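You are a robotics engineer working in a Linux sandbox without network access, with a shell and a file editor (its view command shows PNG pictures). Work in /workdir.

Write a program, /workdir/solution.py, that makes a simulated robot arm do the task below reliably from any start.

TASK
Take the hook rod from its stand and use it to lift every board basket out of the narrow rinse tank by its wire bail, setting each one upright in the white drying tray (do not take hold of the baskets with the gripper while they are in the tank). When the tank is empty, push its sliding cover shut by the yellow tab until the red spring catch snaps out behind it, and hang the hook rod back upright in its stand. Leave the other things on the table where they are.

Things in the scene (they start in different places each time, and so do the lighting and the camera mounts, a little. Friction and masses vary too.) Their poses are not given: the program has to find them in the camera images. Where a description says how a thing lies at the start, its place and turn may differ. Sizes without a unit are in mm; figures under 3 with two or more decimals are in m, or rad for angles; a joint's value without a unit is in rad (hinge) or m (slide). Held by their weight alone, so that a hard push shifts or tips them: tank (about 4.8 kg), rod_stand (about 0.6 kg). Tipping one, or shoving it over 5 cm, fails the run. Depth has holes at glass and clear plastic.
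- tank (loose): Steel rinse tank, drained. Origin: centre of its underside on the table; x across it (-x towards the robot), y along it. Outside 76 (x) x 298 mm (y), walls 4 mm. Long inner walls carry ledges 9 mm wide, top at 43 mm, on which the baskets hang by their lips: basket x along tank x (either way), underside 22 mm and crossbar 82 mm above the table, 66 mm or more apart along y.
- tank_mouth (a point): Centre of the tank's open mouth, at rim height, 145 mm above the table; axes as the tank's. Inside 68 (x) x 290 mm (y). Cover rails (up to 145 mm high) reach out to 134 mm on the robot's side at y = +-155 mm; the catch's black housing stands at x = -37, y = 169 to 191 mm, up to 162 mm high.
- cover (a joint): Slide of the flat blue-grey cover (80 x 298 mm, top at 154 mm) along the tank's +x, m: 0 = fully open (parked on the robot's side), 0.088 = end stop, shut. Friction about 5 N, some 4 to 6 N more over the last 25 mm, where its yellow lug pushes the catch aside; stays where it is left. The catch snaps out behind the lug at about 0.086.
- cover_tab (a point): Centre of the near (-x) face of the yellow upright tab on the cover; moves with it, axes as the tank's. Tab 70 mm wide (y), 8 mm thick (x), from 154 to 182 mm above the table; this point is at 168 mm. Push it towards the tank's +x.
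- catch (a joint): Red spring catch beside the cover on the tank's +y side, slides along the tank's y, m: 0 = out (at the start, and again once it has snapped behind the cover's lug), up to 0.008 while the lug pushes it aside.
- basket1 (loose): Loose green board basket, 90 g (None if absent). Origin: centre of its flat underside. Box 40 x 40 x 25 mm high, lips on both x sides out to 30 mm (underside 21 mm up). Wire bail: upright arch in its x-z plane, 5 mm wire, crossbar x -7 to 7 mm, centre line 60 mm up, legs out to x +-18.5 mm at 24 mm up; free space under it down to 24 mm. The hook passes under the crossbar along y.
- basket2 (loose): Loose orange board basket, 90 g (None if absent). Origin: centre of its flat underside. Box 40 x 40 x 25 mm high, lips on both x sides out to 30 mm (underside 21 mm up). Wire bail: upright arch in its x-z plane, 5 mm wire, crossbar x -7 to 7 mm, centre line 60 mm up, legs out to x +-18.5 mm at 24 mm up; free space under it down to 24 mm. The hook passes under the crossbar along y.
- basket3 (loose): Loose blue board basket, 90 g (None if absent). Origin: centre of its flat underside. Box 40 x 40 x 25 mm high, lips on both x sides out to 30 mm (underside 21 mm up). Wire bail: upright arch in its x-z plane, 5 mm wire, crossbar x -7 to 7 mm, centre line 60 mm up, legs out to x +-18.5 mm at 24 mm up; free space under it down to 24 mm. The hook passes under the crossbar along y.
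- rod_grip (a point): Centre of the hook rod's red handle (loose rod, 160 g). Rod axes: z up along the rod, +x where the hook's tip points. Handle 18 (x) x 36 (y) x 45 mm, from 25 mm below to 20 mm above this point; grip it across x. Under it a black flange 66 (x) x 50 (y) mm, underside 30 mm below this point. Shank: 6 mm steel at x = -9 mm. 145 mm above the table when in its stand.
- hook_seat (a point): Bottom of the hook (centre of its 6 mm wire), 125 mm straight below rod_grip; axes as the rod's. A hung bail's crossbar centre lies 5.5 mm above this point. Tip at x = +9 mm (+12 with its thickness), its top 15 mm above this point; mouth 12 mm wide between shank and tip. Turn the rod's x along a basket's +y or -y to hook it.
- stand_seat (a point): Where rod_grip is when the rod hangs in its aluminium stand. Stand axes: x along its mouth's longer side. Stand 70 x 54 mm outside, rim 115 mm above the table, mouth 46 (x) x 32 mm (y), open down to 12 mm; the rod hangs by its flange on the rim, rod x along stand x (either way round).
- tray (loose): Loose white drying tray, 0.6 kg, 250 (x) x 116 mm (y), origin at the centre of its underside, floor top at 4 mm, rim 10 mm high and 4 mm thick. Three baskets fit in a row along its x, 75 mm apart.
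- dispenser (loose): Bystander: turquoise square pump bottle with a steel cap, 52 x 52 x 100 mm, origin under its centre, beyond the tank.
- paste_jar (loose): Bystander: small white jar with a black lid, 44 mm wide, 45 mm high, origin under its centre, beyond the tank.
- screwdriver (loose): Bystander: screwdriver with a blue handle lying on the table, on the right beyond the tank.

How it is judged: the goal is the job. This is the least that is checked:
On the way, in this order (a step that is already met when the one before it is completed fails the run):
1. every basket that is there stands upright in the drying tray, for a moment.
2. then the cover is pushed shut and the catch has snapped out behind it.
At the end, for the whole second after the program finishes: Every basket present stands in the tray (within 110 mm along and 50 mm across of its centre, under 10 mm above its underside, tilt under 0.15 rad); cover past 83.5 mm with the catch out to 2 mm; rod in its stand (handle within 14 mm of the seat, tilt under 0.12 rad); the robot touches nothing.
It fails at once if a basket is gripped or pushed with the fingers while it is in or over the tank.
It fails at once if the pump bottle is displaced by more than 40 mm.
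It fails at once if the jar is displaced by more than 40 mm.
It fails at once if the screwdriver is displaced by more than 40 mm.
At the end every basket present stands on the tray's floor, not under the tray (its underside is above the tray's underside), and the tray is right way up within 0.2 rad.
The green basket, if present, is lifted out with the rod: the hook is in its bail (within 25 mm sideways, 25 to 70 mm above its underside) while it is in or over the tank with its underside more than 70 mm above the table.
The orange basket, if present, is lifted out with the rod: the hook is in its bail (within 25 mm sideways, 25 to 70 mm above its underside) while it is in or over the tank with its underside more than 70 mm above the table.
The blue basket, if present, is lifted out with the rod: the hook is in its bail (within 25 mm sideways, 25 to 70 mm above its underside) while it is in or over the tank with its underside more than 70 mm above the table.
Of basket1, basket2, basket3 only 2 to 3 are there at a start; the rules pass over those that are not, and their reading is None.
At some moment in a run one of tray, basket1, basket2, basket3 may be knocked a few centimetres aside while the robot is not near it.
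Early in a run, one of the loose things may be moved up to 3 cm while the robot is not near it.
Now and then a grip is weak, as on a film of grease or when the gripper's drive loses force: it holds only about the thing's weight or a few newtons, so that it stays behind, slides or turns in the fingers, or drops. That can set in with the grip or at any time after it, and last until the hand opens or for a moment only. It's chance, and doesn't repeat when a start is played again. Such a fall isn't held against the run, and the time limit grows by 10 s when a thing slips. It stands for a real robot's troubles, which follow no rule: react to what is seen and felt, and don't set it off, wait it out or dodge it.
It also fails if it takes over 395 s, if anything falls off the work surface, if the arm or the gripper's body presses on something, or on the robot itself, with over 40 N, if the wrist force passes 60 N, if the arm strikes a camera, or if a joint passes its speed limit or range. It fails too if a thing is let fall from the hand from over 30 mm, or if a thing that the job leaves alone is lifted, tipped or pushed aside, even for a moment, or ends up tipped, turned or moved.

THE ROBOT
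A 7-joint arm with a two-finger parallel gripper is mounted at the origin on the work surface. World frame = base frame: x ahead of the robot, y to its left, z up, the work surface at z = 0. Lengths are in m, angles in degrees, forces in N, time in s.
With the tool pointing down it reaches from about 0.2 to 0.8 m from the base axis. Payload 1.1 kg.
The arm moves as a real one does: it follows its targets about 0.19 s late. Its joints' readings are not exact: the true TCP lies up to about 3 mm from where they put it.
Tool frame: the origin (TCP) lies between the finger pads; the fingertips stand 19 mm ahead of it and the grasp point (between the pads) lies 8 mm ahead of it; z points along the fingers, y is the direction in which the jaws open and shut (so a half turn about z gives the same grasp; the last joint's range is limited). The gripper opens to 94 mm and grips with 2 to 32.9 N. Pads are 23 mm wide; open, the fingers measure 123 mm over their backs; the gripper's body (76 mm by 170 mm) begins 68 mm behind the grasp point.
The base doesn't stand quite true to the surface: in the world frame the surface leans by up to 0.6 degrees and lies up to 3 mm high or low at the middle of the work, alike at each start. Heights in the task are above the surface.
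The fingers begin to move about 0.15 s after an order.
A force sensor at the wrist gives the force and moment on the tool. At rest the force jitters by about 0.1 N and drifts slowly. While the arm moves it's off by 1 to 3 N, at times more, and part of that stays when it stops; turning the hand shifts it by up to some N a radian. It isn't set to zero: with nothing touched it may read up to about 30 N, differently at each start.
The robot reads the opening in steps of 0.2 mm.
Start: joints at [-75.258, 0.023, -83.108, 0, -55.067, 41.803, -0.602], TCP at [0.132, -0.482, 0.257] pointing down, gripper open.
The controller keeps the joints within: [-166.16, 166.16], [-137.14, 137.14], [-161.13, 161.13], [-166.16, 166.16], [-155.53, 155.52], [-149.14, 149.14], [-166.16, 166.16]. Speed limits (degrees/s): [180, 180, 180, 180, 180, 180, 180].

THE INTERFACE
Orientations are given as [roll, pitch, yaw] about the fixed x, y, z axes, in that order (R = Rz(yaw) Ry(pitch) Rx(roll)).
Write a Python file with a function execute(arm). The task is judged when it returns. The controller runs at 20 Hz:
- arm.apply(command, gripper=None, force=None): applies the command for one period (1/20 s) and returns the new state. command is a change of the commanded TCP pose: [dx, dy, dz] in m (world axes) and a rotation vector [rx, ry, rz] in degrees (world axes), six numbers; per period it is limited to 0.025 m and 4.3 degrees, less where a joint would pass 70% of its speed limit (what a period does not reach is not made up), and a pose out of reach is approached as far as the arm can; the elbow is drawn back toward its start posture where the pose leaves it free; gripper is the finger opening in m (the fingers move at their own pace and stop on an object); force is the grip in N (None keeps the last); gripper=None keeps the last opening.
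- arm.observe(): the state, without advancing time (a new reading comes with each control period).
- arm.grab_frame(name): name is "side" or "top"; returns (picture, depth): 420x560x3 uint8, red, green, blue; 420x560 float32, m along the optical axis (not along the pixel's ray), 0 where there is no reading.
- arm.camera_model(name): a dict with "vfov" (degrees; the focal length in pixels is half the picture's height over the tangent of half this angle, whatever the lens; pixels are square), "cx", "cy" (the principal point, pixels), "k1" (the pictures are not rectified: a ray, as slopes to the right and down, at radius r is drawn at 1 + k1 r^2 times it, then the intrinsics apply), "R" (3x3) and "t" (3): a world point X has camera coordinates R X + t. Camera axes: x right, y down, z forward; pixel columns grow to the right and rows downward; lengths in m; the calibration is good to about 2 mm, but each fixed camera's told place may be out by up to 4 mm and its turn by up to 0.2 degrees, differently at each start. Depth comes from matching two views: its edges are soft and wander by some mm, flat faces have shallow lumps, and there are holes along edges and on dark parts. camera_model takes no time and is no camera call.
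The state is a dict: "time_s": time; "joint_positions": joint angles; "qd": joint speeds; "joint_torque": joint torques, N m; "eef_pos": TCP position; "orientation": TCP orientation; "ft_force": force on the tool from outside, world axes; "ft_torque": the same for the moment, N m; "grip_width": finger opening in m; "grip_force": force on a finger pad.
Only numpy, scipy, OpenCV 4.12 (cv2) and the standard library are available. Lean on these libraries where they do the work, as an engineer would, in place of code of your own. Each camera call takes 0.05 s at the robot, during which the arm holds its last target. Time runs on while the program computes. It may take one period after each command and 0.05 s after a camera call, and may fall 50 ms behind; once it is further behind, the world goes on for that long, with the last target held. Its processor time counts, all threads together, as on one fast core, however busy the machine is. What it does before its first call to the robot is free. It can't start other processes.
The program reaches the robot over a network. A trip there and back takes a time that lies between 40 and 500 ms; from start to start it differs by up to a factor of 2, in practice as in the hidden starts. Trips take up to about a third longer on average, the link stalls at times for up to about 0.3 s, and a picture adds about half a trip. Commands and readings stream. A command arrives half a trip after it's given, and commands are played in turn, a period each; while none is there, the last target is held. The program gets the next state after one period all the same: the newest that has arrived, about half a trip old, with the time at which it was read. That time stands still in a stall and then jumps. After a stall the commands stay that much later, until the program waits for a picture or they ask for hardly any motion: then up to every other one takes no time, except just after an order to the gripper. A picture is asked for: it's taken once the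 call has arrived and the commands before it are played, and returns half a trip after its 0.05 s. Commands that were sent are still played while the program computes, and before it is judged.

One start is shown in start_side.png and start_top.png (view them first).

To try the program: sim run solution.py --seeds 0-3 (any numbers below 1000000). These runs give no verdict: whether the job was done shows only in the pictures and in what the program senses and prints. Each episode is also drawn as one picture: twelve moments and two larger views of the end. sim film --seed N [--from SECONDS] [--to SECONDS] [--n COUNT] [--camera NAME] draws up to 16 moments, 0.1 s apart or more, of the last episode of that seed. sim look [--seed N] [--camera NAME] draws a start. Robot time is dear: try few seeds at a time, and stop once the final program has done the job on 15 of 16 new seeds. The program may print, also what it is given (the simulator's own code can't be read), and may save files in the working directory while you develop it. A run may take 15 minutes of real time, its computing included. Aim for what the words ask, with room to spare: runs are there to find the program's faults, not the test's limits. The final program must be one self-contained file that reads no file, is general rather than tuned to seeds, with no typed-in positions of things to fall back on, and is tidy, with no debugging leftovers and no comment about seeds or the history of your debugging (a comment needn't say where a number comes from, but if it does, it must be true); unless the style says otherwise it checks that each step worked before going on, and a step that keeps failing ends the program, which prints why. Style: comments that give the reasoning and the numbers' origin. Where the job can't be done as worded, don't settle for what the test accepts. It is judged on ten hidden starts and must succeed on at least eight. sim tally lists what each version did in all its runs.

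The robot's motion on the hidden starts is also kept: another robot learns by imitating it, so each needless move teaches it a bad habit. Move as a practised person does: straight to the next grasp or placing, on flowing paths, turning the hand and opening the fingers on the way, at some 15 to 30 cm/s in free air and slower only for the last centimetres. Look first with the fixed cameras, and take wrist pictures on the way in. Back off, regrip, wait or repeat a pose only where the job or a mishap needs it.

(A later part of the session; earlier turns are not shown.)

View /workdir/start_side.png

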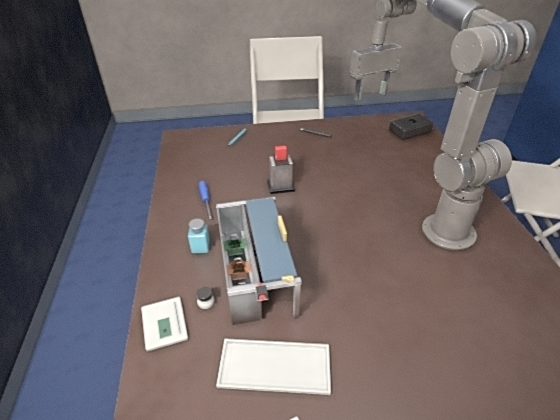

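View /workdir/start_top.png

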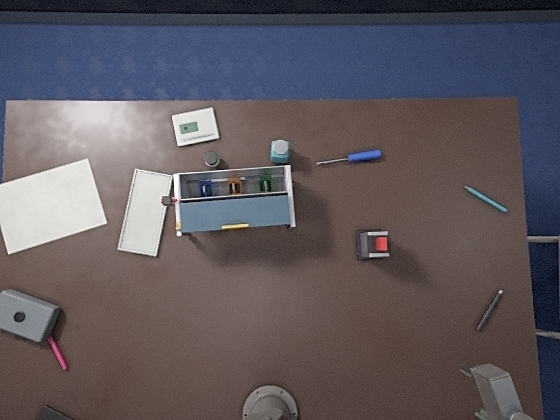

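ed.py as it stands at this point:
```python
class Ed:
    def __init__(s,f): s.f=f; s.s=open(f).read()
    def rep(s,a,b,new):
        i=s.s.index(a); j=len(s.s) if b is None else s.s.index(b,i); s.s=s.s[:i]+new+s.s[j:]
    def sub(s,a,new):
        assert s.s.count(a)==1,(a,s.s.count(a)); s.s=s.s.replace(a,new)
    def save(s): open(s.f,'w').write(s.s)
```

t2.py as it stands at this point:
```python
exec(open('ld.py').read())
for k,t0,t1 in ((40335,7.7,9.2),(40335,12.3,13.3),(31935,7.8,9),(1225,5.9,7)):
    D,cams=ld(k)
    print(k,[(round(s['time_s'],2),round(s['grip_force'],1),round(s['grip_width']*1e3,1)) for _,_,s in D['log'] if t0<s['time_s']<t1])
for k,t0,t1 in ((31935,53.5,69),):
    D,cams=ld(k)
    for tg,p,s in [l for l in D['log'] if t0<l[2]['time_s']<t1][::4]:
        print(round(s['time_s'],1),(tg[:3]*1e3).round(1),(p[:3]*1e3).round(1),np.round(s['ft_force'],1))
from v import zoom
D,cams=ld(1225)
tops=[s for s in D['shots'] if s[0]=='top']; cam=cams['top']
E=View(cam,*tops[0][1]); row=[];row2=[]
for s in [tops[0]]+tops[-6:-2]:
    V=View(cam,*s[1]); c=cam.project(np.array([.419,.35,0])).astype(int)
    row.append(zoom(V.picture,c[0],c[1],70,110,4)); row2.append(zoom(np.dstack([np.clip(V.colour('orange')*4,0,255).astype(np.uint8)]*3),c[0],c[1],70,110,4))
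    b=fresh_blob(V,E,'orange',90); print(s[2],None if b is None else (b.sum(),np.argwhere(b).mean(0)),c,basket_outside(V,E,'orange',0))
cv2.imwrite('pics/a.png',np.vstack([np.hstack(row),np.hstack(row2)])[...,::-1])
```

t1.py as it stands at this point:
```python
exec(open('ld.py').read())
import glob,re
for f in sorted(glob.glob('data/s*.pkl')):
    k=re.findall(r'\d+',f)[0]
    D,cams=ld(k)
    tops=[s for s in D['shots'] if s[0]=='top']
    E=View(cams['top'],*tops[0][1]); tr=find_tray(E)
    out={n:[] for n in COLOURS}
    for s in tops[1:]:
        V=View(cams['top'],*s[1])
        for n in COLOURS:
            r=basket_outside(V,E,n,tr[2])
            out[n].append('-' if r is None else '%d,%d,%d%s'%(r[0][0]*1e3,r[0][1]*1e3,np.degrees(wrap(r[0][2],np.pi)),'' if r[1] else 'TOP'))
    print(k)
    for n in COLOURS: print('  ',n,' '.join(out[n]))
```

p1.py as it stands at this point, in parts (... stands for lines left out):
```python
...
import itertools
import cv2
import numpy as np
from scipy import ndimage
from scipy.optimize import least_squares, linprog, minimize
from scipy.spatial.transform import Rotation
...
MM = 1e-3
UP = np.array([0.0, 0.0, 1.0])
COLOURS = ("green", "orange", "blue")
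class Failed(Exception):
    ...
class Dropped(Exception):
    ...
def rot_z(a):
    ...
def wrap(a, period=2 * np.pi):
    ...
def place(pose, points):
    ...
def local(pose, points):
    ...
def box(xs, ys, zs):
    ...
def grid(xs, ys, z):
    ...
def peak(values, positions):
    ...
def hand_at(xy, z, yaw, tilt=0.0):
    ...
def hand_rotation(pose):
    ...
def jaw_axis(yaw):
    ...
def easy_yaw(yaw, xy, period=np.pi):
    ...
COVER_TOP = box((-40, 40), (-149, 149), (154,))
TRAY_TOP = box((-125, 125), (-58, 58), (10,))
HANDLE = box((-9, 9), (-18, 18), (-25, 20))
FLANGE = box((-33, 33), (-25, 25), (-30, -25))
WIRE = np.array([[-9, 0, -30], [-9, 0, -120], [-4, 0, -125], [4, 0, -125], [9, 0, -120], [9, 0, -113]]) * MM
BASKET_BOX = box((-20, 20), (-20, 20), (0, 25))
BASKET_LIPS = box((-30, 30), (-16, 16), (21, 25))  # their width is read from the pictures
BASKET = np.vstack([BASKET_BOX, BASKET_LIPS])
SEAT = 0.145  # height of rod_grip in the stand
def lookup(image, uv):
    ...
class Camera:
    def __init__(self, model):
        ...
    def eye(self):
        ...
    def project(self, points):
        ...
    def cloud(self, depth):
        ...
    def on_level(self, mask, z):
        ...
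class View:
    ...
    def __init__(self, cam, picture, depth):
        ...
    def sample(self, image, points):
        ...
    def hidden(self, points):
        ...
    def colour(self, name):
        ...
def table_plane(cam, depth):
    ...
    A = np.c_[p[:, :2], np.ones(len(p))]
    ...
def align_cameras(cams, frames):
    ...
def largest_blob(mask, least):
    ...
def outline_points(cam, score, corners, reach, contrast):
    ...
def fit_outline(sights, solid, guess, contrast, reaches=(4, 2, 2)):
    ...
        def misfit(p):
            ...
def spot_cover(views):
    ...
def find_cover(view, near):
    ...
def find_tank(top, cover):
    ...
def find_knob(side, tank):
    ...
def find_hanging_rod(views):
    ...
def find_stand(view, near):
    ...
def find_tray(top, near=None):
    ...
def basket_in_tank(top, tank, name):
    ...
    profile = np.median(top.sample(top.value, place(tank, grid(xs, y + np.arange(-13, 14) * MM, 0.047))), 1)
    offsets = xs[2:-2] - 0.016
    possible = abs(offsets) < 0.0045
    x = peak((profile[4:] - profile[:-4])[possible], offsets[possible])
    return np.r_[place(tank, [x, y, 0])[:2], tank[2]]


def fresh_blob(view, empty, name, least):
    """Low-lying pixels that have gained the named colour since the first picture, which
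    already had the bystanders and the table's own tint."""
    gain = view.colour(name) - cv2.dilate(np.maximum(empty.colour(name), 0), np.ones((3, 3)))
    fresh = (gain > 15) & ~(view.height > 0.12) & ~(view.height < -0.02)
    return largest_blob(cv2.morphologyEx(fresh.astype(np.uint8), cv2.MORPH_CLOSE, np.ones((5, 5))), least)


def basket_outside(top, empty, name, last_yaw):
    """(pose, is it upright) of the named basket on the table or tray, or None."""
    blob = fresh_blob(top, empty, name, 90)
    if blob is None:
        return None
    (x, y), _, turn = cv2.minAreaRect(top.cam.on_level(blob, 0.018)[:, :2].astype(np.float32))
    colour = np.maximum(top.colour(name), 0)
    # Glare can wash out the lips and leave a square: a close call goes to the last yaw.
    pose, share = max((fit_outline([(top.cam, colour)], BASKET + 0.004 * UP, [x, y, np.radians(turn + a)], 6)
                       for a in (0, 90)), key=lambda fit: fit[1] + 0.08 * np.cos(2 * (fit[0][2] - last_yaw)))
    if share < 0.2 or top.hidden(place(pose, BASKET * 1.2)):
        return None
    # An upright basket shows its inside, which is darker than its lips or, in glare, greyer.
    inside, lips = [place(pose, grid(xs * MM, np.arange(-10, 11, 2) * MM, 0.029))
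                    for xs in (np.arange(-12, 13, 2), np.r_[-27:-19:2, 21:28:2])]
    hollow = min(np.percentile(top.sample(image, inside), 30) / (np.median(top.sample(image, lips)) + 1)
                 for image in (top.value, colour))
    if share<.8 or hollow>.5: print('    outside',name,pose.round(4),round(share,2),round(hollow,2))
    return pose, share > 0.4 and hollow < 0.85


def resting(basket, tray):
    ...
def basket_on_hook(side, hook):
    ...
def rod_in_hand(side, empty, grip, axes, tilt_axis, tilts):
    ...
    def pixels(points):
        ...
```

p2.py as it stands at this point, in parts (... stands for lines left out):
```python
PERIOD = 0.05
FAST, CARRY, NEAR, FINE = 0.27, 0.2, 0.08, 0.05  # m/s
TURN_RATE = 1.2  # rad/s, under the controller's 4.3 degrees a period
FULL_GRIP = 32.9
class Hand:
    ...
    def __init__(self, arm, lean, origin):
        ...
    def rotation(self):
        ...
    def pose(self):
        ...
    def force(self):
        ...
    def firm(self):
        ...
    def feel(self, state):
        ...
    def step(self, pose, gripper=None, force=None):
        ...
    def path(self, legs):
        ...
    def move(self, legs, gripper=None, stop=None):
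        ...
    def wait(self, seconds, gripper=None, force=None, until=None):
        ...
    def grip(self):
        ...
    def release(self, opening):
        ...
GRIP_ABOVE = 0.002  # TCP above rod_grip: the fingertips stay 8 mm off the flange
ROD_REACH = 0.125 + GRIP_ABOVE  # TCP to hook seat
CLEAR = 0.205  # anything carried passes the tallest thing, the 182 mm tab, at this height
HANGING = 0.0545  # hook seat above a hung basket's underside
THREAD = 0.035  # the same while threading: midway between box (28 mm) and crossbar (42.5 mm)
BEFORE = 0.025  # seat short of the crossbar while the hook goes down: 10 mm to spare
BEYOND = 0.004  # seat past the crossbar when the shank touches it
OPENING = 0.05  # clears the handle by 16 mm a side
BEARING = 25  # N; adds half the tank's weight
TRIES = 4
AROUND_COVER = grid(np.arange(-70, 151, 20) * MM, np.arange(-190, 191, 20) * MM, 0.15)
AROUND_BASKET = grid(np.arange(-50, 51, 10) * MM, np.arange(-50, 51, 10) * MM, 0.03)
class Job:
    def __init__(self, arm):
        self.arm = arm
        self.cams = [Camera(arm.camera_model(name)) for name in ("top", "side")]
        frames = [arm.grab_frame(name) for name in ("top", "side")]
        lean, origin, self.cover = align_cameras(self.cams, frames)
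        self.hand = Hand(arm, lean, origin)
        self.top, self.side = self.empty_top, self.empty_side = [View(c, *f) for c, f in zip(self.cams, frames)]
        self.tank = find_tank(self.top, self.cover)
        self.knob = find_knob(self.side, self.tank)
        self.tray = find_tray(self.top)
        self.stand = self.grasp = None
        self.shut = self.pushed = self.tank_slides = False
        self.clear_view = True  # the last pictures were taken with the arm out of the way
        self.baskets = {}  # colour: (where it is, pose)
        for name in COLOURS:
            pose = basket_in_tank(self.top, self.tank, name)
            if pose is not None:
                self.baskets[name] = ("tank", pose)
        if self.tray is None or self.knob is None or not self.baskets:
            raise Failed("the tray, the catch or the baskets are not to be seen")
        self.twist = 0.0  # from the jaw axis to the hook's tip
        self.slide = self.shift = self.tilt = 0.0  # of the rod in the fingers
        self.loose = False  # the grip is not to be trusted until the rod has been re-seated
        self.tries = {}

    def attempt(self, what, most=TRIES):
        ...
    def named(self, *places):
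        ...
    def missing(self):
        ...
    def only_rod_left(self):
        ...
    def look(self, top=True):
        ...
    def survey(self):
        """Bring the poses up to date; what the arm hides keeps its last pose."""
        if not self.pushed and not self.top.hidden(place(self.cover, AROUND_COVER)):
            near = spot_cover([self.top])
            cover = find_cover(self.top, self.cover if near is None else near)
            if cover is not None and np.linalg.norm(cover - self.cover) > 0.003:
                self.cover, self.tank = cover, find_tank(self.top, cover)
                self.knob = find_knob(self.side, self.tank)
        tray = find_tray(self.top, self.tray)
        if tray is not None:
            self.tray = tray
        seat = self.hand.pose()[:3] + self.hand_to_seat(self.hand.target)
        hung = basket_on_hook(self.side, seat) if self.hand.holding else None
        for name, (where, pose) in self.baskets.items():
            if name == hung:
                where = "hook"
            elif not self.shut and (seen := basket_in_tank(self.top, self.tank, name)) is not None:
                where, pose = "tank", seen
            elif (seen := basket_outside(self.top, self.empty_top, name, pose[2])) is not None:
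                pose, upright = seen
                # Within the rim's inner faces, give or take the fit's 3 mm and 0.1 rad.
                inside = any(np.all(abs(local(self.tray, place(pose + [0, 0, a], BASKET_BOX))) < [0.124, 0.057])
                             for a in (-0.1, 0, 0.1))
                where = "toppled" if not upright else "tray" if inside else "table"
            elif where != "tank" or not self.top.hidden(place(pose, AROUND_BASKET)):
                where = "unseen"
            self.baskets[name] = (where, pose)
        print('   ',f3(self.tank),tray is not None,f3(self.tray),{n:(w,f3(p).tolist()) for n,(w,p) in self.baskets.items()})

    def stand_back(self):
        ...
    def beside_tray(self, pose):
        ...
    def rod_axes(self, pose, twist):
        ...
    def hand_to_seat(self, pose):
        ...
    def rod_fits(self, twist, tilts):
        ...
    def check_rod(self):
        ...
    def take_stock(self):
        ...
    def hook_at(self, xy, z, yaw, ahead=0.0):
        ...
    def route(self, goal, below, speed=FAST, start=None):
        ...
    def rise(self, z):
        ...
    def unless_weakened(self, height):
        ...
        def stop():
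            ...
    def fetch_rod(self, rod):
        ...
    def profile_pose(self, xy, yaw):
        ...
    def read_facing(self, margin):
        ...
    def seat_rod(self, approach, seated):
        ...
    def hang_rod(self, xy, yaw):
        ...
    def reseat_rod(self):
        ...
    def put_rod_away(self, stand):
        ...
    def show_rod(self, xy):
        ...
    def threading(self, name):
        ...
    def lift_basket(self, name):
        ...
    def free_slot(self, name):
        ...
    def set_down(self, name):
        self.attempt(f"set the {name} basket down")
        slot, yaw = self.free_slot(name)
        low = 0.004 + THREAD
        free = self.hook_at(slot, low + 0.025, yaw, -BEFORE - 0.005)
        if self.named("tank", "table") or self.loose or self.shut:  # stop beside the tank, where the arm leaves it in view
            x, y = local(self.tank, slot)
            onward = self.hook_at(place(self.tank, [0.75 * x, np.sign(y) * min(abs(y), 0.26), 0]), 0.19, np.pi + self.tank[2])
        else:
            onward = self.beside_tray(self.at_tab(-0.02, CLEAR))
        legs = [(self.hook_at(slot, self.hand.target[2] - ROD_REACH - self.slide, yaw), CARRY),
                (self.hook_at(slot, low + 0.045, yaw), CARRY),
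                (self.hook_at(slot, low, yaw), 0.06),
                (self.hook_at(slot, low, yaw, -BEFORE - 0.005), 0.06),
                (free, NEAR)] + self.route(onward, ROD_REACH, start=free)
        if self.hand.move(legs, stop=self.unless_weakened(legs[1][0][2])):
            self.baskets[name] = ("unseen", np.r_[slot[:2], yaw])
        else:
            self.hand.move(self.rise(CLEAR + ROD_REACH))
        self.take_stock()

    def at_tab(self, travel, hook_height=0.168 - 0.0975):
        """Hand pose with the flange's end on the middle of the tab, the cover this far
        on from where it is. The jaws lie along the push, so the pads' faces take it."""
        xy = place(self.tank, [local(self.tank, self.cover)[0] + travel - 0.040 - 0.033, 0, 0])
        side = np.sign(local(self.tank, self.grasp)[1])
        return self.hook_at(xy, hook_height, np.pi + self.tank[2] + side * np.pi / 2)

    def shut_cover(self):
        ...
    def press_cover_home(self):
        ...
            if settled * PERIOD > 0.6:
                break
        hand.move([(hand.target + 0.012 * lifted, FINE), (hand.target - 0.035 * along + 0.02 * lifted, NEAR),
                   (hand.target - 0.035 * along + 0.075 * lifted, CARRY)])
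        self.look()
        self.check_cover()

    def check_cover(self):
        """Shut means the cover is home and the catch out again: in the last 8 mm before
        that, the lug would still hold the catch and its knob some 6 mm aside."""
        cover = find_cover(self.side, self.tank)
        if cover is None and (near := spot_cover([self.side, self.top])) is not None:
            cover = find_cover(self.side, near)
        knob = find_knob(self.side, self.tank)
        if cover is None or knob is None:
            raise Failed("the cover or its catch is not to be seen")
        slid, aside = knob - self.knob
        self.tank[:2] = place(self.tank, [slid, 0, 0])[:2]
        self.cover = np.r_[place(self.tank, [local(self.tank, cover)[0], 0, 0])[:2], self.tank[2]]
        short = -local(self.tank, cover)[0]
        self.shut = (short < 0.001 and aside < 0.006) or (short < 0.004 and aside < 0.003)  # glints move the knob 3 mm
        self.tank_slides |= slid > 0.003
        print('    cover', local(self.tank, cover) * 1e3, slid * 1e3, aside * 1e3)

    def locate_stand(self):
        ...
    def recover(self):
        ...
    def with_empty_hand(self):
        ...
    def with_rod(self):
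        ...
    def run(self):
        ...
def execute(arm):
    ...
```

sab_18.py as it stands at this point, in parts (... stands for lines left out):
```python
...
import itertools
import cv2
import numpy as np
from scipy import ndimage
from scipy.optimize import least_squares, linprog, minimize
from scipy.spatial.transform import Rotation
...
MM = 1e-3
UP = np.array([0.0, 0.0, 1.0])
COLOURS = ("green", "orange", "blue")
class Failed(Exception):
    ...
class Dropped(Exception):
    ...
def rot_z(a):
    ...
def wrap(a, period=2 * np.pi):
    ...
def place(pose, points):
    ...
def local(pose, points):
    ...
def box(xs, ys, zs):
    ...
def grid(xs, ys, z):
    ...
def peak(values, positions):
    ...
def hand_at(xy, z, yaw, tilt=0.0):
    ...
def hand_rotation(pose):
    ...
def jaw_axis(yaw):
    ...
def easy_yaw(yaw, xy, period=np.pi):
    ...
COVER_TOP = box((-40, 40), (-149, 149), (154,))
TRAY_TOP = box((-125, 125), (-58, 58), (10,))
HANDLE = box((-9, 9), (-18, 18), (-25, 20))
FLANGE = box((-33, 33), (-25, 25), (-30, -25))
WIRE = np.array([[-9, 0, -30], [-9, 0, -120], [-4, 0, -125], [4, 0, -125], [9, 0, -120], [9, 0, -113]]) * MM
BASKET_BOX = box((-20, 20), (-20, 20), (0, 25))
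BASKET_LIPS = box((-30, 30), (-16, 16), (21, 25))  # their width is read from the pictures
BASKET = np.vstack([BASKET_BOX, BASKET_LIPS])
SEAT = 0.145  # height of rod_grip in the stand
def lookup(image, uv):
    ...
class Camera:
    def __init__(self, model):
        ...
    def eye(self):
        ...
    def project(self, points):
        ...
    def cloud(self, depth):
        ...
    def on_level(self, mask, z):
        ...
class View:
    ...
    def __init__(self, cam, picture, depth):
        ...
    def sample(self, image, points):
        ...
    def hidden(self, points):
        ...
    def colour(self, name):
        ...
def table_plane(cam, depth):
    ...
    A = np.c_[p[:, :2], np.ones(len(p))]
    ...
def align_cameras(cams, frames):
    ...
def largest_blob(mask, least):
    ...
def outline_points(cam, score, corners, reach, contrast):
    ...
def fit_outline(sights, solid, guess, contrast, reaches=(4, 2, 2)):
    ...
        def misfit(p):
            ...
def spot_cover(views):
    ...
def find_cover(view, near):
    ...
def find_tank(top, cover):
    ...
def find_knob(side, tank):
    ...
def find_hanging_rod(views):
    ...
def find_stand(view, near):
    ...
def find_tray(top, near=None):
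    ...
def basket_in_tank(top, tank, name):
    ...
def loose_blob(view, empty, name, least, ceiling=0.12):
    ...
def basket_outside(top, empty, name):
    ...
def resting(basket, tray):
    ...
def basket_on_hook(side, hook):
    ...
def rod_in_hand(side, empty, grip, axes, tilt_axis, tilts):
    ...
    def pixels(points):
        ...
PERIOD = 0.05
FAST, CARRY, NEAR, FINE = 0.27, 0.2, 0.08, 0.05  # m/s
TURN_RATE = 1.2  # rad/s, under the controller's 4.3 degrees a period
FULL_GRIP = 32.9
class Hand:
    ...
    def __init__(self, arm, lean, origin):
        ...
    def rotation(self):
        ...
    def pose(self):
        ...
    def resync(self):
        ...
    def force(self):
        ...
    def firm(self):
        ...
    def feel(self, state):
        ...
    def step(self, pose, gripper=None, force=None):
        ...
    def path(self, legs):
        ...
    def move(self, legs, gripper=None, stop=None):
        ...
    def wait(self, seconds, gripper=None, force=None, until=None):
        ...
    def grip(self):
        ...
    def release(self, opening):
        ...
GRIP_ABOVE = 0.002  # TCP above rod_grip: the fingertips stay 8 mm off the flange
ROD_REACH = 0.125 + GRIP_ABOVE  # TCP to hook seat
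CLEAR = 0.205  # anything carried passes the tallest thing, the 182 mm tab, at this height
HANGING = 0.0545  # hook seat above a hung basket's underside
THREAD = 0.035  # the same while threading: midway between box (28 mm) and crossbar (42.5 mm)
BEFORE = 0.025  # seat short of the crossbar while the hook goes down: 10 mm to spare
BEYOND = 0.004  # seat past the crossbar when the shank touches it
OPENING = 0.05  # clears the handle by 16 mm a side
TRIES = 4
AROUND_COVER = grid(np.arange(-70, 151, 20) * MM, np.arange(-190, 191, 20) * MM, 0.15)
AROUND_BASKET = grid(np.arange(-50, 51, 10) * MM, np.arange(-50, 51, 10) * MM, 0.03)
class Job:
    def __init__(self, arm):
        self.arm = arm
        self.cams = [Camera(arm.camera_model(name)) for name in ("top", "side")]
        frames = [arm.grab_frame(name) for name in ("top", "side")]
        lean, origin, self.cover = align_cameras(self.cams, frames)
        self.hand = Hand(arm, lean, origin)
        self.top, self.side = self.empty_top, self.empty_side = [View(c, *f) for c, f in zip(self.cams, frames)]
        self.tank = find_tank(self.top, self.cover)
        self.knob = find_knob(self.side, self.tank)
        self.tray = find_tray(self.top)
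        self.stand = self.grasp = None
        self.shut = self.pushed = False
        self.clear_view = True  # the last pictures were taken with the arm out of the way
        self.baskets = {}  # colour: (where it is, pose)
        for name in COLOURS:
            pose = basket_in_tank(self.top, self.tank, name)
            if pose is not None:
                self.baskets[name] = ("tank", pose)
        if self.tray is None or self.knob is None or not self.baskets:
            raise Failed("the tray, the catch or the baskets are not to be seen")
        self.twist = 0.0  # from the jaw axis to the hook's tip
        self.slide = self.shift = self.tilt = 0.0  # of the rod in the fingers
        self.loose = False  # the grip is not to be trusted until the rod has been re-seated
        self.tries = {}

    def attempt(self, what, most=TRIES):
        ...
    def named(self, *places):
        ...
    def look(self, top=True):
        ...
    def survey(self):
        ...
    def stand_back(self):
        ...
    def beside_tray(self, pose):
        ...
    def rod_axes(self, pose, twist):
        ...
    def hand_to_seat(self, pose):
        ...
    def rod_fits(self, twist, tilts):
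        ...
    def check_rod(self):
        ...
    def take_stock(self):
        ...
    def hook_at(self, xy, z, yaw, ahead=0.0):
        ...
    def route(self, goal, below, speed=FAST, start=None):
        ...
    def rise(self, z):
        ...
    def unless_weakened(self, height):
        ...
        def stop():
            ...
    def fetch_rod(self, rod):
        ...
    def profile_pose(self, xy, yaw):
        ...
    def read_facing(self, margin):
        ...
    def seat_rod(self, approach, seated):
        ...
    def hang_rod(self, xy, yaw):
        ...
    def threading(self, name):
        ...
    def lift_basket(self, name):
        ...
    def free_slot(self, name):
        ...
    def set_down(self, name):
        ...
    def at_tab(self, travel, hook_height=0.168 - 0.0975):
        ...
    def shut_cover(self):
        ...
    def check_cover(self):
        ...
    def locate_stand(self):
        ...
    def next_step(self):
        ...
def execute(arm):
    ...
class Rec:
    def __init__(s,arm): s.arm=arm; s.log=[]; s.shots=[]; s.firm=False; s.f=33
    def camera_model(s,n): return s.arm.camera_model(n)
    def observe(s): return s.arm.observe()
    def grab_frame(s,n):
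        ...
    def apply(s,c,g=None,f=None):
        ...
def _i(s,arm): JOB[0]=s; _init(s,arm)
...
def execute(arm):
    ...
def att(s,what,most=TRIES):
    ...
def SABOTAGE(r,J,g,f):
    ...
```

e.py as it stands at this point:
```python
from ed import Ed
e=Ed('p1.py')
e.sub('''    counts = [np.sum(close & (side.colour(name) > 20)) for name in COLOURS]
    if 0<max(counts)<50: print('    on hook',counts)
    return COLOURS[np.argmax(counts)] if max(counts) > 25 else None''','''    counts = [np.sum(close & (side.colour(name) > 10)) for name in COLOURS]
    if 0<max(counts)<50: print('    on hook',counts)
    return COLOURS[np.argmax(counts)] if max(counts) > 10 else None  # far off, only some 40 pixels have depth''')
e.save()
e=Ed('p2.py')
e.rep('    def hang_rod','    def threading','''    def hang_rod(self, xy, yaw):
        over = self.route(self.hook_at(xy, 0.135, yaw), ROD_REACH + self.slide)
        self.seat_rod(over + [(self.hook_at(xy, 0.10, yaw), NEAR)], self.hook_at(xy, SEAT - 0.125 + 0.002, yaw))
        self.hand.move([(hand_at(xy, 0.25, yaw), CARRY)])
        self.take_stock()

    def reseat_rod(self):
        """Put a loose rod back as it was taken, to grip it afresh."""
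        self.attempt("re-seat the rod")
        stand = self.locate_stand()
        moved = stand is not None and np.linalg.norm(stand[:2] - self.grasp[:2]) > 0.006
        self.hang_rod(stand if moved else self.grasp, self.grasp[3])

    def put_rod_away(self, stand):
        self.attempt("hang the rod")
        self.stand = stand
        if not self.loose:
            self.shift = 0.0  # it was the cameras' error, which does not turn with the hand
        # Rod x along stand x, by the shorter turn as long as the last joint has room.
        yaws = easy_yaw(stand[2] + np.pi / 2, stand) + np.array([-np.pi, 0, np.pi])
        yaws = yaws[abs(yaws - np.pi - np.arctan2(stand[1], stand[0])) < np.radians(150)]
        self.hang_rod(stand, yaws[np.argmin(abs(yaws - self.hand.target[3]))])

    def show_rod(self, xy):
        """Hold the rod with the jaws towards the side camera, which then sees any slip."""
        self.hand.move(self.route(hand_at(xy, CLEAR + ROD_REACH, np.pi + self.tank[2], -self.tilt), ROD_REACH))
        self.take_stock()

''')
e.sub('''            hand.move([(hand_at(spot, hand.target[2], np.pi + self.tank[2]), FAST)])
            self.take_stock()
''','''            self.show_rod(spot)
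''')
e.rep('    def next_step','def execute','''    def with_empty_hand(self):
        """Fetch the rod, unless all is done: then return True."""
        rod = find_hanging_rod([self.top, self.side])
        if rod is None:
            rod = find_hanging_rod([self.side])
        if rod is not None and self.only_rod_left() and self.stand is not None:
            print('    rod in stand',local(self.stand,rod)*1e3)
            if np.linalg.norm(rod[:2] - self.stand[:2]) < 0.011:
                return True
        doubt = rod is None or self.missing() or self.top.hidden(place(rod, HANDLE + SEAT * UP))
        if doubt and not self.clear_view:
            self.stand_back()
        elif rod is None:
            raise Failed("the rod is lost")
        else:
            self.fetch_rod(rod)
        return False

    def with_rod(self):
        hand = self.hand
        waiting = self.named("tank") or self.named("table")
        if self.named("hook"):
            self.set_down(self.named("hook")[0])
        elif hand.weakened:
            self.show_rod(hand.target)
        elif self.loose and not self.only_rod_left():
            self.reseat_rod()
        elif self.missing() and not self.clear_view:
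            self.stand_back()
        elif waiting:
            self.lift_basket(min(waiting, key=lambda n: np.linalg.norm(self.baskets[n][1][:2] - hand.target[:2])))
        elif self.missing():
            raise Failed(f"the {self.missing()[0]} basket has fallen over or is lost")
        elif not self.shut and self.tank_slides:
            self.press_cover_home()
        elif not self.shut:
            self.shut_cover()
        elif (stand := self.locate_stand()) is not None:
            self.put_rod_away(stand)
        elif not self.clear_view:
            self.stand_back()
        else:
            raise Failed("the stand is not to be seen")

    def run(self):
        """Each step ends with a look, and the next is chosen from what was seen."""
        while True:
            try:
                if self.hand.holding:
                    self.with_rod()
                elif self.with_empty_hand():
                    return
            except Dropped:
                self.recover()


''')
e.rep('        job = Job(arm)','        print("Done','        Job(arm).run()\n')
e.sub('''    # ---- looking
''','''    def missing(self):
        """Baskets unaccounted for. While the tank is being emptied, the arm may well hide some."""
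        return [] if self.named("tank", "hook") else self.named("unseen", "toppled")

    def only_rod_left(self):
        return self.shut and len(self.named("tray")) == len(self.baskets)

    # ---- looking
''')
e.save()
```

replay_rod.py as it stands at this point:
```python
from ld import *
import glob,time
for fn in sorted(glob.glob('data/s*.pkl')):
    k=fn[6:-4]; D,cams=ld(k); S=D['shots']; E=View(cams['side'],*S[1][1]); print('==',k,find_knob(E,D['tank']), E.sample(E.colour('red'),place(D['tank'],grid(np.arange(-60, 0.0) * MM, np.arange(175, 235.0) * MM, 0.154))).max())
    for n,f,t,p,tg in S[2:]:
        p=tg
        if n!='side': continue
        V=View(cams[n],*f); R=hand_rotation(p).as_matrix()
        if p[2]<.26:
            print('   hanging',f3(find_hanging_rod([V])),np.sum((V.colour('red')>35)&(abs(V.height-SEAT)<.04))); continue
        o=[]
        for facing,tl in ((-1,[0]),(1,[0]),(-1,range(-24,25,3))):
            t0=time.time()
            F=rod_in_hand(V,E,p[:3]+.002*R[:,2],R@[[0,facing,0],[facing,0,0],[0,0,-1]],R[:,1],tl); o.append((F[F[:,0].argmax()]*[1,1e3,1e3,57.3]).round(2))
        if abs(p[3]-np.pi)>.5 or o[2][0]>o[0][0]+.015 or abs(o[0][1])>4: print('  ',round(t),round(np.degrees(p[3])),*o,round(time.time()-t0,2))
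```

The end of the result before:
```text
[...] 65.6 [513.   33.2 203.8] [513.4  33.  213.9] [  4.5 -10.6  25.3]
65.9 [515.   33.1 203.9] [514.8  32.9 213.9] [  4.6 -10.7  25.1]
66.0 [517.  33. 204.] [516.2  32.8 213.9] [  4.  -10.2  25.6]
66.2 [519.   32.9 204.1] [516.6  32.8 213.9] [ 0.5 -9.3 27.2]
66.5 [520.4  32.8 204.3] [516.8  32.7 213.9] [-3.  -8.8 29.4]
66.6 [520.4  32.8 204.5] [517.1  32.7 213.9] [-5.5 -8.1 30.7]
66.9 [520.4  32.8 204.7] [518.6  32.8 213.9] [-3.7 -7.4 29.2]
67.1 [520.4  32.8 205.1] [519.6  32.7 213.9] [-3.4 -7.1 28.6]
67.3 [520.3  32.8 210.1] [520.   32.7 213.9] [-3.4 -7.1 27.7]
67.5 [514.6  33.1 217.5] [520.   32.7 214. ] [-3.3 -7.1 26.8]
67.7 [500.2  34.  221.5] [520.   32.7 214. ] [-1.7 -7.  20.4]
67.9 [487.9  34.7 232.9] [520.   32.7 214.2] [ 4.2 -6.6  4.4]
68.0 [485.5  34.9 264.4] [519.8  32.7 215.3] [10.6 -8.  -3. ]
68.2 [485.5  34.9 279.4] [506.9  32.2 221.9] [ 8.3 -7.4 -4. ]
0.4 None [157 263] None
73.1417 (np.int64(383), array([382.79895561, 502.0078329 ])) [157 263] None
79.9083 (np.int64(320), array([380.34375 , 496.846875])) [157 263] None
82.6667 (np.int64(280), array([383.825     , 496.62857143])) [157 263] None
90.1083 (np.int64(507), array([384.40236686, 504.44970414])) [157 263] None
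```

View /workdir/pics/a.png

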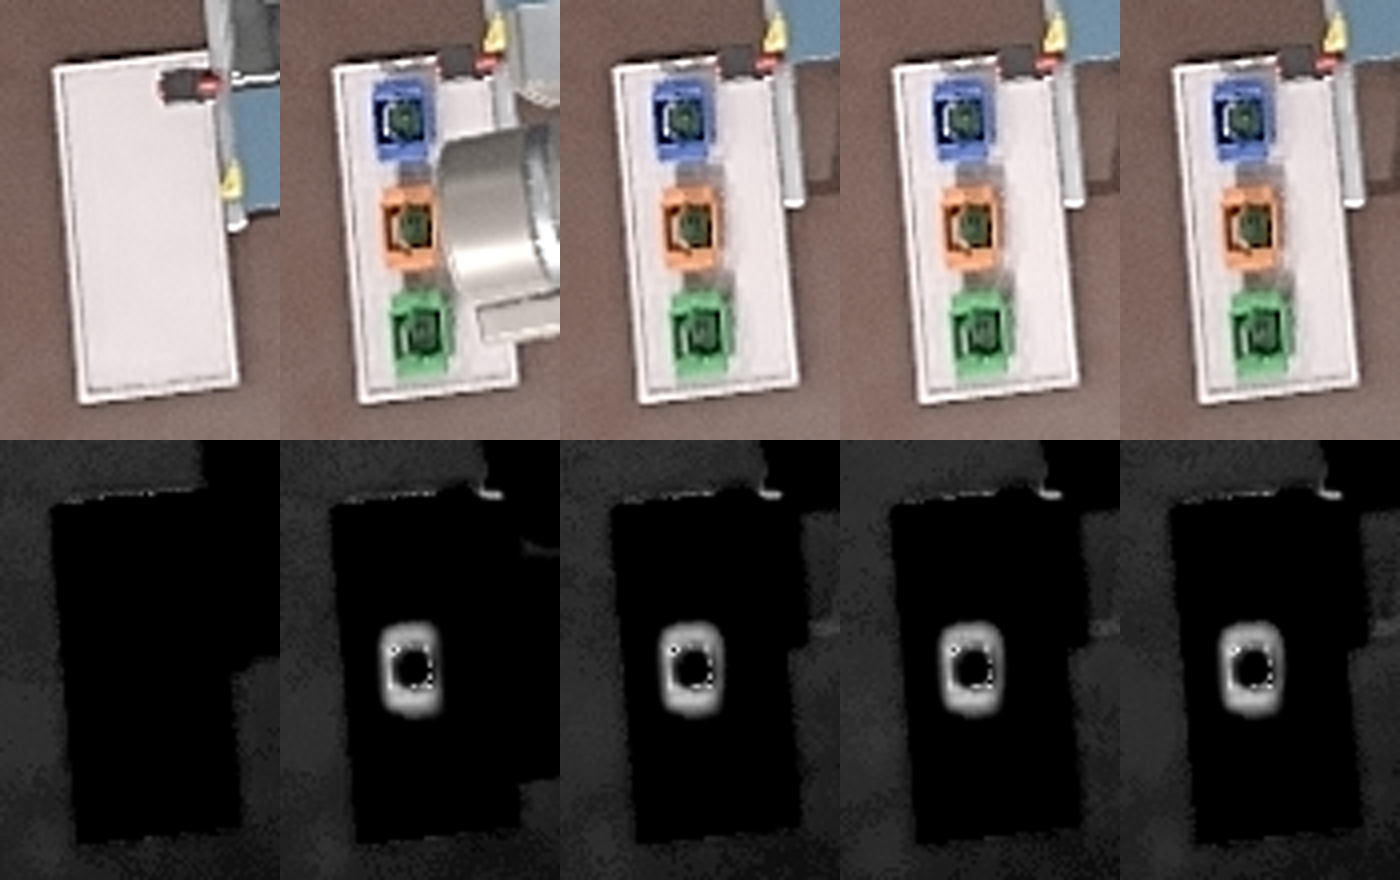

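```bash
cd /workdir; cat > e.py <<'E'
from ed import Ed
e=Ed('p1.py')
e.rep('def fresh_blob','    # An upright basket shows','''def fresh_blobs(view, empty, name):
    """Low-lying patches that have gained the named colour since the first picture, strongest
    first. That picture has the bystanders, and the tint of any table uncovered since."""
    was = empty.colour(name)
    tint = max(np.median(was[::4, ::4][abs(empty.height[::4, ::4]) < 0.005]), 0)
    gain = view.colour(name) - cv2.dilate(np.maximum(was, tint), np.ones((3, 3)))
    fresh = (gain > 12) & ~(view.height > 0.12) & ~(view.height < -0.02)
    closed = cv2.morphologyEx(fresh.astype(np.uint8), cv2.MORPH_CLOSE, np.ones((5, 5)))
    _, labels, stats, _ = cv2.connectedComponentsWithStats(closed)
    blobs = [labels == i for i in np.flatnonzero(stats[:, cv2.CC_STAT_AREA] > 90) if i > 0]
    return sorted(blobs, key=lambda blob: -np.percentile(gain[blob], 80))


def basket_outside(top, empty, name, last_yaw):
    """(pose, is it upright) of the named basket on the table or tray, or None."""
    colour = np.maximum(top.colour(name), 0)
    for blob in fresh_blobs(top, empty, name)[:3]:
        (x, y), _, turn = cv2.minAreaRect(top.cam.on_level(blob, 0.018)[:, :2].astype(np.float32))
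        # Glare can wash out the lips and leave a square: a close call goes to the last yaw.
        pose, share = max((fit_outline([(top.cam, colour)], BASKET + 0.004 * UP, [x, y, np.radians(turn + a)], 6)
                           for a in (0, 90)), key=lambda fit: fit[1] + 0.08 * np.cos(2 * (fit[0][2] - last_yaw)))
        if share > 0.25:
            break
    else:
        return None
    if top.hidden(place(pose, BASKET * 1.2)):
        return None
''')
e.save()
e=Ed('p2.py')
e.rep('    def at_tab','    def check_cover','''    def at_tab(self, travel, above):
        """Hand pose with the shank on the tab's face and the flange this far above its top,
        the cover this far on from where it is. The rod leans 0.1 rad to keep the hook
        off the tank's wall."""
        face = place(self.tank, [local(self.tank, self.cover)[0] + travel - 0.040, 0, 0])
        pose = hand_at(face, 0.182 + above, np.pi + self.tank[2], 0.1 - self.tilt)
        pose[:3] -= hand_rotation(pose).apply([self.shift - 0.003, 0, GRIP_ABOVE + 0.030 + self.slide])
        return pose

    def shut_cover(self):
        """Push the cover to its stop, counting the way from where the tab is felt.

        On a slippery table the tank gives way at 8 N, before the catch does. So for the
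        last stretch the flange bears on the tab's top and weighs the tank down.
        """
        self.attempt("shut the cover")
        hand = self.hand
        self.pushed = True
        way = -local(self.tank, self.cover)[0]
        along = rot_z(self.tank[2])[:, 0]
        tab = self.at_tab(0, 0)[:3]
        legs = self.route(self.at_tab(-0.02, 0.008), ROD_REACH) + [
            (self.at_tab(max(way - 0.045, -0.008), 0.005), FINE),
            (self.at_tab(max(way - 0.030, -0.004), -0.003), 0.025),
            (self.at_tab(way + 0.003, -0.003), 0.015)]
        poses = list(hand.path(legs))
        poses += poses[-1:] * 8  # under load the arm is slow over the last millimetres
        unloaded, met, lead, sink = [hand.force()], None, 0.0, 0.0
        for pose in poses:
            off, load = hand.pose()[:3] - tab, hand.force() - np.median(unloaded[-10:], 0)
            if off @ along < -0.01 or off[2] > 0.02:
                unloaded.append(hand.force())
            elif met is None and load @ along < -2.5:  # half the cover's friction
                met = np.clip(off @ along - 0.0015, -0.008, 0.008)  # readings are 2.5 mm apart
            lead += np.clip((met or 0) - lead, -0.3 * MM, 0.3 * MM)
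            if pose[2] < tab[2]:  # the arm gives 0.3 mm a newton: this makes up the lack in about a second
                sink += np.clip((BEARING - load[2]) * 0.3, -5, 7) * MM * PERIOD
            hand.step(pose + np.r_[lead * along - sink * UP, 0, 0])
            if hand.weakened:
                break
        print('    met',met,sink)
        back = np.r_[-0.035 * along, 0, 0]
        lifted = np.r_[hand.target[:2], max(hand.target[2], tab[2] + 0.004), hand.target[3:]]
        upright = np.r_[(lifted + back)[:2], 0.19 + ROD_REACH, lifted[3], -self.tilt]
        hand.move([(lifted, FINE), (lifted + back + [0, 0, 0.015, 0, 0], NEAR), (upright, CARRY)])
        self.look()
        self.check_cover()

''')
e.sub('onward = self.beside_tray(self.at_tab(-0.02, CLEAR))','onward = self.beside_tray(self.hook_at(self.at_tab(-0.02, 0), CLEAR, np.pi + self.tank[2]))')
e.sub('''        self.tank_slides |= slid > 0.003
''','')
e.sub('self.shut = self.pushed = self.tank_slides = False','self.shut = self.pushed = False')
e.sub('''        elif not self.shut and self.tank_slides:
            self.press_cover_home()
''','')
e.sub('''            if name == hung:
                where = "hook"
            elif not self.shut and (seen := basket_in_tank(self.top, self.tank, name)) is not None:
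                where, pose = "tank", seen
''','''            if not self.pushed and (seen := basket_in_tank(self.top, self.tank, name)) is not None and name != sure:
                where, pose = "tank", seen
            elif name == hung:
                where = "hook"
''')
e.sub('''        elif rod is None:
            raise Failed("the rod is lost")
''','''        elif rod is None:
            raise Failed("the rod is lost")
        elif self.missing():
            raise Failed(f"the {self.missing()[0]} basket has fallen over or is lost")
''')
e.save()
E
python3 e.py; cat > t2.py <<'E'
exec(open('ld.py').read())
import glob,re
for f in sorted(glob.glob('data/s*.pkl')):
    k=re.findall(r'\d+',f)[0]; D,cams=ld(k); out=[]
    for s in D['shots'][2:]:
        if s[0]!='side' or s[4] is None: continue
        V=View(cams['side'],*s[1])
        close = np.linalg.norm(V.points - (s[4][:3]-[0,0,.167]), axis=2) < 0.06
        c=np.array([[int(np.sum(close&(V.colour(n)>t))) for t in (10,15,20)] for n in COLOURS])
        i=np.argmax(c[:,0])
        if 0<c[i,0]<110: out.append('%s%s/%d'%(COLOURS[i][0],c[i].tolist(),close.sum()))
    print(k,*out)
E
python3 t2.py
```

```text
10343 o[14, 0, 0]/1218 o[84, 84, 84]/84 g[99, 99, 99]/99 o[14, 0, 0]/1226
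1225 o[54, 0, 0]/628 o[3, 0, 0]/10 o[59, 3, 0]/589 o[71, 7, 0]/623
15001 o[60, 59, 58]/61 b[88, 88, 88]/88 b[14, 6, 0]/382
18496
19276 b[78, 78, 78]/78
20798 o[26, 0, 0]/497 o[9, 0, 0]/456
22265 b[102, 102, 102]/102
27979 o[7, 0, 0]/473
3008 b[21, 10, 3]/57
31935 b[94, 88, 80]/102 g[104, 94, 54]/116 o[4, 0, 0]/1275
33049 b[1, 0, 0]/2
34281 b[83, 83, 83]/83 o[83, 83, 83]/83
34500 o[2, 0, 0]/1131 b[87, 87, 87]/87 g[75, 75, 71]/75 b[2, 1, 0]/4
40335 g[66, 64, 64]/66 o[83, 80, 73]/83
42354 b[22, 3, 2]/866 b[15, 5, 0]/16
4503 b[3, 0, 0]/11 o[79, 12, 0]/549
5178
5180
5683 g[94, 91, 71]/94 b[95, 95, 95]/95
6235 o[84, 4, 0]/1250 o[51, 51, 50]/51 g[45, 38, 19]/48 o[1, 0, 0]/1324
6448 b[65, 0, 0]/674 o[93, 93, 93]/93 g[84, 82, 76]/87 b[92, 91, 90]/92 b[9, 6, 2]/15 o[22, 0, 0]/1245
8269 o[1, 0, 0]/579 o[3, 0, 0]/545
8389 g[56, 56, 56]/56 b[61, 61, 61]/61
```

```bash
cd /workdir; cat > e.py <<'E'
from ed import Ed
e=Ed('p1.py')
e.sub('(side.colour(name) > 10))','(side.colour(name) > 15))')
e.sub('max(counts) > 10 else','max(counts) > 20 else')
e.save()
e=Ed('p2.py')
e.sub('''            if not self.pushed and (seen := basket_in_tank(self.top, self.tank, name)) is not None and name != sure:
                where, pose = "tank", seen
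            elif name == hung:
                where = "hook"
''','''            if name == hung:
                where = "hook"
            elif not self.pushed and (seen := basket_in_tank(self.top, self.tank, name)) is not None:
                where, pose = "tank", seen
''')
e.save()
E
python3 e.py; python3 t1.py | grep -v outside; cat nob.py; cat p1.py p2.py dev.py nob.py > exp.py;  for s in 102 100; do sim run exp.py --seeds $s > out_$s.txt 2>&1 & done; wait; for s in 100 102; do cut -c1-220 out_$s.txt; done
```

```text
10343
   green - - - - - - 384,-254,2 384,-254,1 384,-255,4
   orange - - - 454,-294,6 454,-294,6 461,-254,7 461,-254,6 460,-254,6 461,-254,5
   blue - - - - - 301,-274,5 301,-273,8 301,-274,6 301,-275,5
1225
   green - - - - 341,344,4 341,344,4 341,345,3 340,345,3 341,345,2 341,345,3 341,344,3 340,345,3 341,344,3 341,344,3 341,344,3
   orange - - 581,81,15 581,82,13 581,81,14 - 419,352,2 419,352,2 419,352,1 - 418,352,2 419,352,2 419,352,2 419,352,2 419,352,2
   blue - - 497,359,5 497,359,4 497,359,4 497,359,4 497,359,5 497,359,3 497,359,4 497,359,4 497,359,3 497,359,2 497,359,3 497,359,3 497,359,3
15001
   green - - - - - - -
   orange - - - 470,-431,-11 470,-431,-11 470,-430,-11 470,-431,-11
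   blue - - - - 376,-417,-12 376,-417,-11 347,-381,-10
18496
   green - - - - - - 406,421,-10
   orange - - - - - 330,429,-14 330,429,-10
   blue - - - 485,413,0 - 485,413,0 498,377,-5
19276
   green - - - - -
   orange - - - - -
   blue - - - 548,-356,-10 548,-356,-11
20798
   green - - - 535,373,-11 535,373,-11 535,373,-11 535,373,-8
   orange - - - - - - -
   blue - 591,195,6 591,194,8 - 444,382,0 444,382,0 444,382,2
22265
   green - - - 412,-294,3 - 412,-291,-1 411,-292,-2
   orange - - - - - - -
   blue - - - - 313,-258,1 313,-258,0 313,-258,1
27979
   green - - - - - - - - - -
   orange - - - 511,349,0 511,349,0 450,357,1 450,357,1 450,357,1 450,357,1 450,357,1
   blue - - - - - - - 524,354,2 524,354,2 524,354,2
3008
   green - - - -
   orange - - - -
   blue - - - -
31935
   green - - - - - - 446,-335,-9 446,-335,-7 446,-335,-8 446,-335,-7
   orange - - - - - 366,-329,-1 366,-329,-1 366,-330,-1 366,-329,-1 366,-329,-1
   blue - - - 523,-338,-3 523,-338,-3 523,-338,-3 523,-338,-3 523,-338,-3 523,-338,-3 523,-338,-3
33049
   green - - - 572,309,5 - 572,309,5 - 572,309,6 - 504,369,0 503,369,0 504,368,0
   orange - - - - - 580,386,4 580,386,3 580,386,3 580,386,0 580,386,0 580,386,0 580,385,0
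   blue - - - - - - 422,357,12 422,357,12 421,357,12 422,357,13 422,357,12 422,357,11
34281
   green - - - - -
   orange - - - - -
   blue - - 623,-403,-1 623,-403,0 623,-403,0
34500
   green - - - - 519,-381,-9 520,-380,-10 520,-380,-8
   orange - - - - - - -
   blue - - - 612,-387,-3 612,-387,-4 612,-387,-4 612,-388,-3
40335
   green - - - 553,-446,1 553,-447,1 553,-447,0 553,-446,1 553,-446,0
   orange - - - - 454,-453,6 454,-453,6 453,-453,6 454,-453,6
   blue - - - - - - - 654,-103,88TOP
42354
   green - - - - 644,321,-8 645,321,-7 645,320,-5 645,321,-8 645,321,-7 645,321,-8
   orange - - - - - - 484,331,-5 484,331,-5 484,331,-5 484,331,-6
   blue - - - - - - - 563,329,0 563,329,0 563,329,0
4503
   green 655,29,-26 - - 571,351,-1 570,351,-2 571,351,-3 571,351,-2
   orange - - - - 485,344,6 485,344,6 485,344,6
   blue - - - - - - -
5178
   green - - - - - 490,347,-2 490,348,-3 490,347,-1 490,347,0 490,347,-5 490,347,-5 490,347,-7 490,347,-3 490,347,-2
   orange - - - - - - - 649,307,6 649,308,3 649,308,3 649,308,3 649,308,3 649,308,3 649,308,3
   blue - - 651,317,-13 651,317,-13 651,317,-12 651,317,-12 624,349,-7 624,355,2 - 572,332,-1 572,333,0 572,333,-1 572,332,0 572,332,-2
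5180
   green - - - 313,479,65 - 322,426,14 323,424,0 321,423,-2 322,425,3
   orange - - - 506,431,-2 507,431,-1 506,431,-1 506,431,-2 506,431,-1 506,431,-2
   blue - - - - - - 406,427,4 406,427,4 406,427,2
5683
   green - - - - - - 448,-239,-6 448,-238,-6 448,-238,-6
   orange - - - 609,-234,-2 609,-234,-2 - 609,-234,-2 609,-234,-2 609,-234,-2
   blue - - - - - - 532,-236,-2 531,-236,-1 532,-236,-2
6235
   green - - - - - 375,-460,8 376,-460,7 376,-460,9
   orange - - - 461,-451,14 461,-451,15 460,-451,9 461,-452,9 461,-452,8
   blue - - - - - - - -
6448
   green - - - - 396,-392,-4 395,-392,-1 395,-391,-1 395,-392,-2 395,-392,-1
   orange - - - 557,-393,-3 557,-393,-3 556,-393,-5 556,-393,-1 556,-393,-2 556,-393,-2
   blue - - - - - - - 475,-392,-2 475,-392,-1
8269
   green - - - - - - 530,391,-12 530,391,-11 530,392,-9
   orange - 626,422,-40 - 610,378,-10 - 609,378,-10 609,378,-12 609,379,-12 609,378,-10
   blue - - - - - 433,429,-10 433,429,-8 433,429,-8 433,429,-9
8389
   green - - 492,-460,-4 492,-460,-5 492,-460,-5 492,-460,-4 492,-460,-5
   orange - - - - - - -
   blue - - - - 572,-436,-7 572,-436,-7 572,-436,-5
_i2=Job.__init__
def _i3(s,arm): _i2(s,arm); s.baskets={}
Job.__init__=_i3
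seed 100: ran (28.11 s, 0.23 s of it while the program computed)
  peaks (forces smoothed over 0.04 s; joint_speed as a share of its limit): {'wrist_N': 33.8, 'joint_speed': 0.33}
  printed:
      1.0 s: take the rod
    !! firm 5.52
        facing 0.187 0.205
        facing 0.211 0.273
        rod [ 0.27 -7.21  3.17  0.  ] [ 0.27 -7.21  3.17  0.  ] False
        on hook [np.int64(0), np.int64(0), np.int64(1)]
        [624.6  19.   -7.9] True [561.5 324.6  -5. ] {}
     11.0 s: shut the cover
        met -0.004949627979990855 0.005060699538127882
        cover [0.37044658 0.69050775] -0.1688847248991071 -0.07038560746663869
     20.1 s: hang the rod
        [624.5  19.1  -7.9] True [561.5 324.6  -5. ] {}
        rod in stand [-0.75913154 -8.86666299]
    Done: baskets in the tray, cover latched, rod in its stand.
    saved 42354
seed 100 drawn, picture: /workdir/pics/film_43_100.png
1 run
seed 102: ran (33.72 s, 0.5 s of it while the program computed)
  peaks (forces smoothed over 0.04 s; joint_speed as a share of its limit): {'wrist_N': 31.9, 'joint_speed': 0.5}
  printed:
      1.0 s: take the rod
    !! firm 7.94
    !! WEAK 8.16 9.2 [ 0.482  0.4    0.148  3.221 -0.003]
    weak at grip 8.1583 9.199971556663513
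      8.2 s: take the rod
    !! firm 10.72
    !! WEAK 10.99 4.2 [0.481 0.399 0.147 3.221 0.   ]
    weak at grip 10.9917 4.238392934203148
     11.0 s: take the rod
    !! firm 13.54
        facing 0.315 0.415
        rod [ 0.42 -5.64 -1.9   0.  ] [ 0.42 -5.64 -1.9   0.  ] False
        [537.8  32.2  -3.2] True [ 447.4 -330.6   -3.6] {}
     16.7 s: shut the cover
        met -0.00041499657880597683 0.004665994159116542
        cover [ 0.00097803 -0.05217986] 2.146905572516712 -1.1576528469951497
     25.6 s: hang the rod
        [539.9  32.1  -3.2] True [ 447.4 -330.6   -3.6] {}
        rod in stand [3.44400477 1.24795574]
    Done: baskets in the tray, cover latched, rod in its stand.
    saved 31935
seed 102 drawn, picture: /workdir/pics/film_42_102.png
1 run
```

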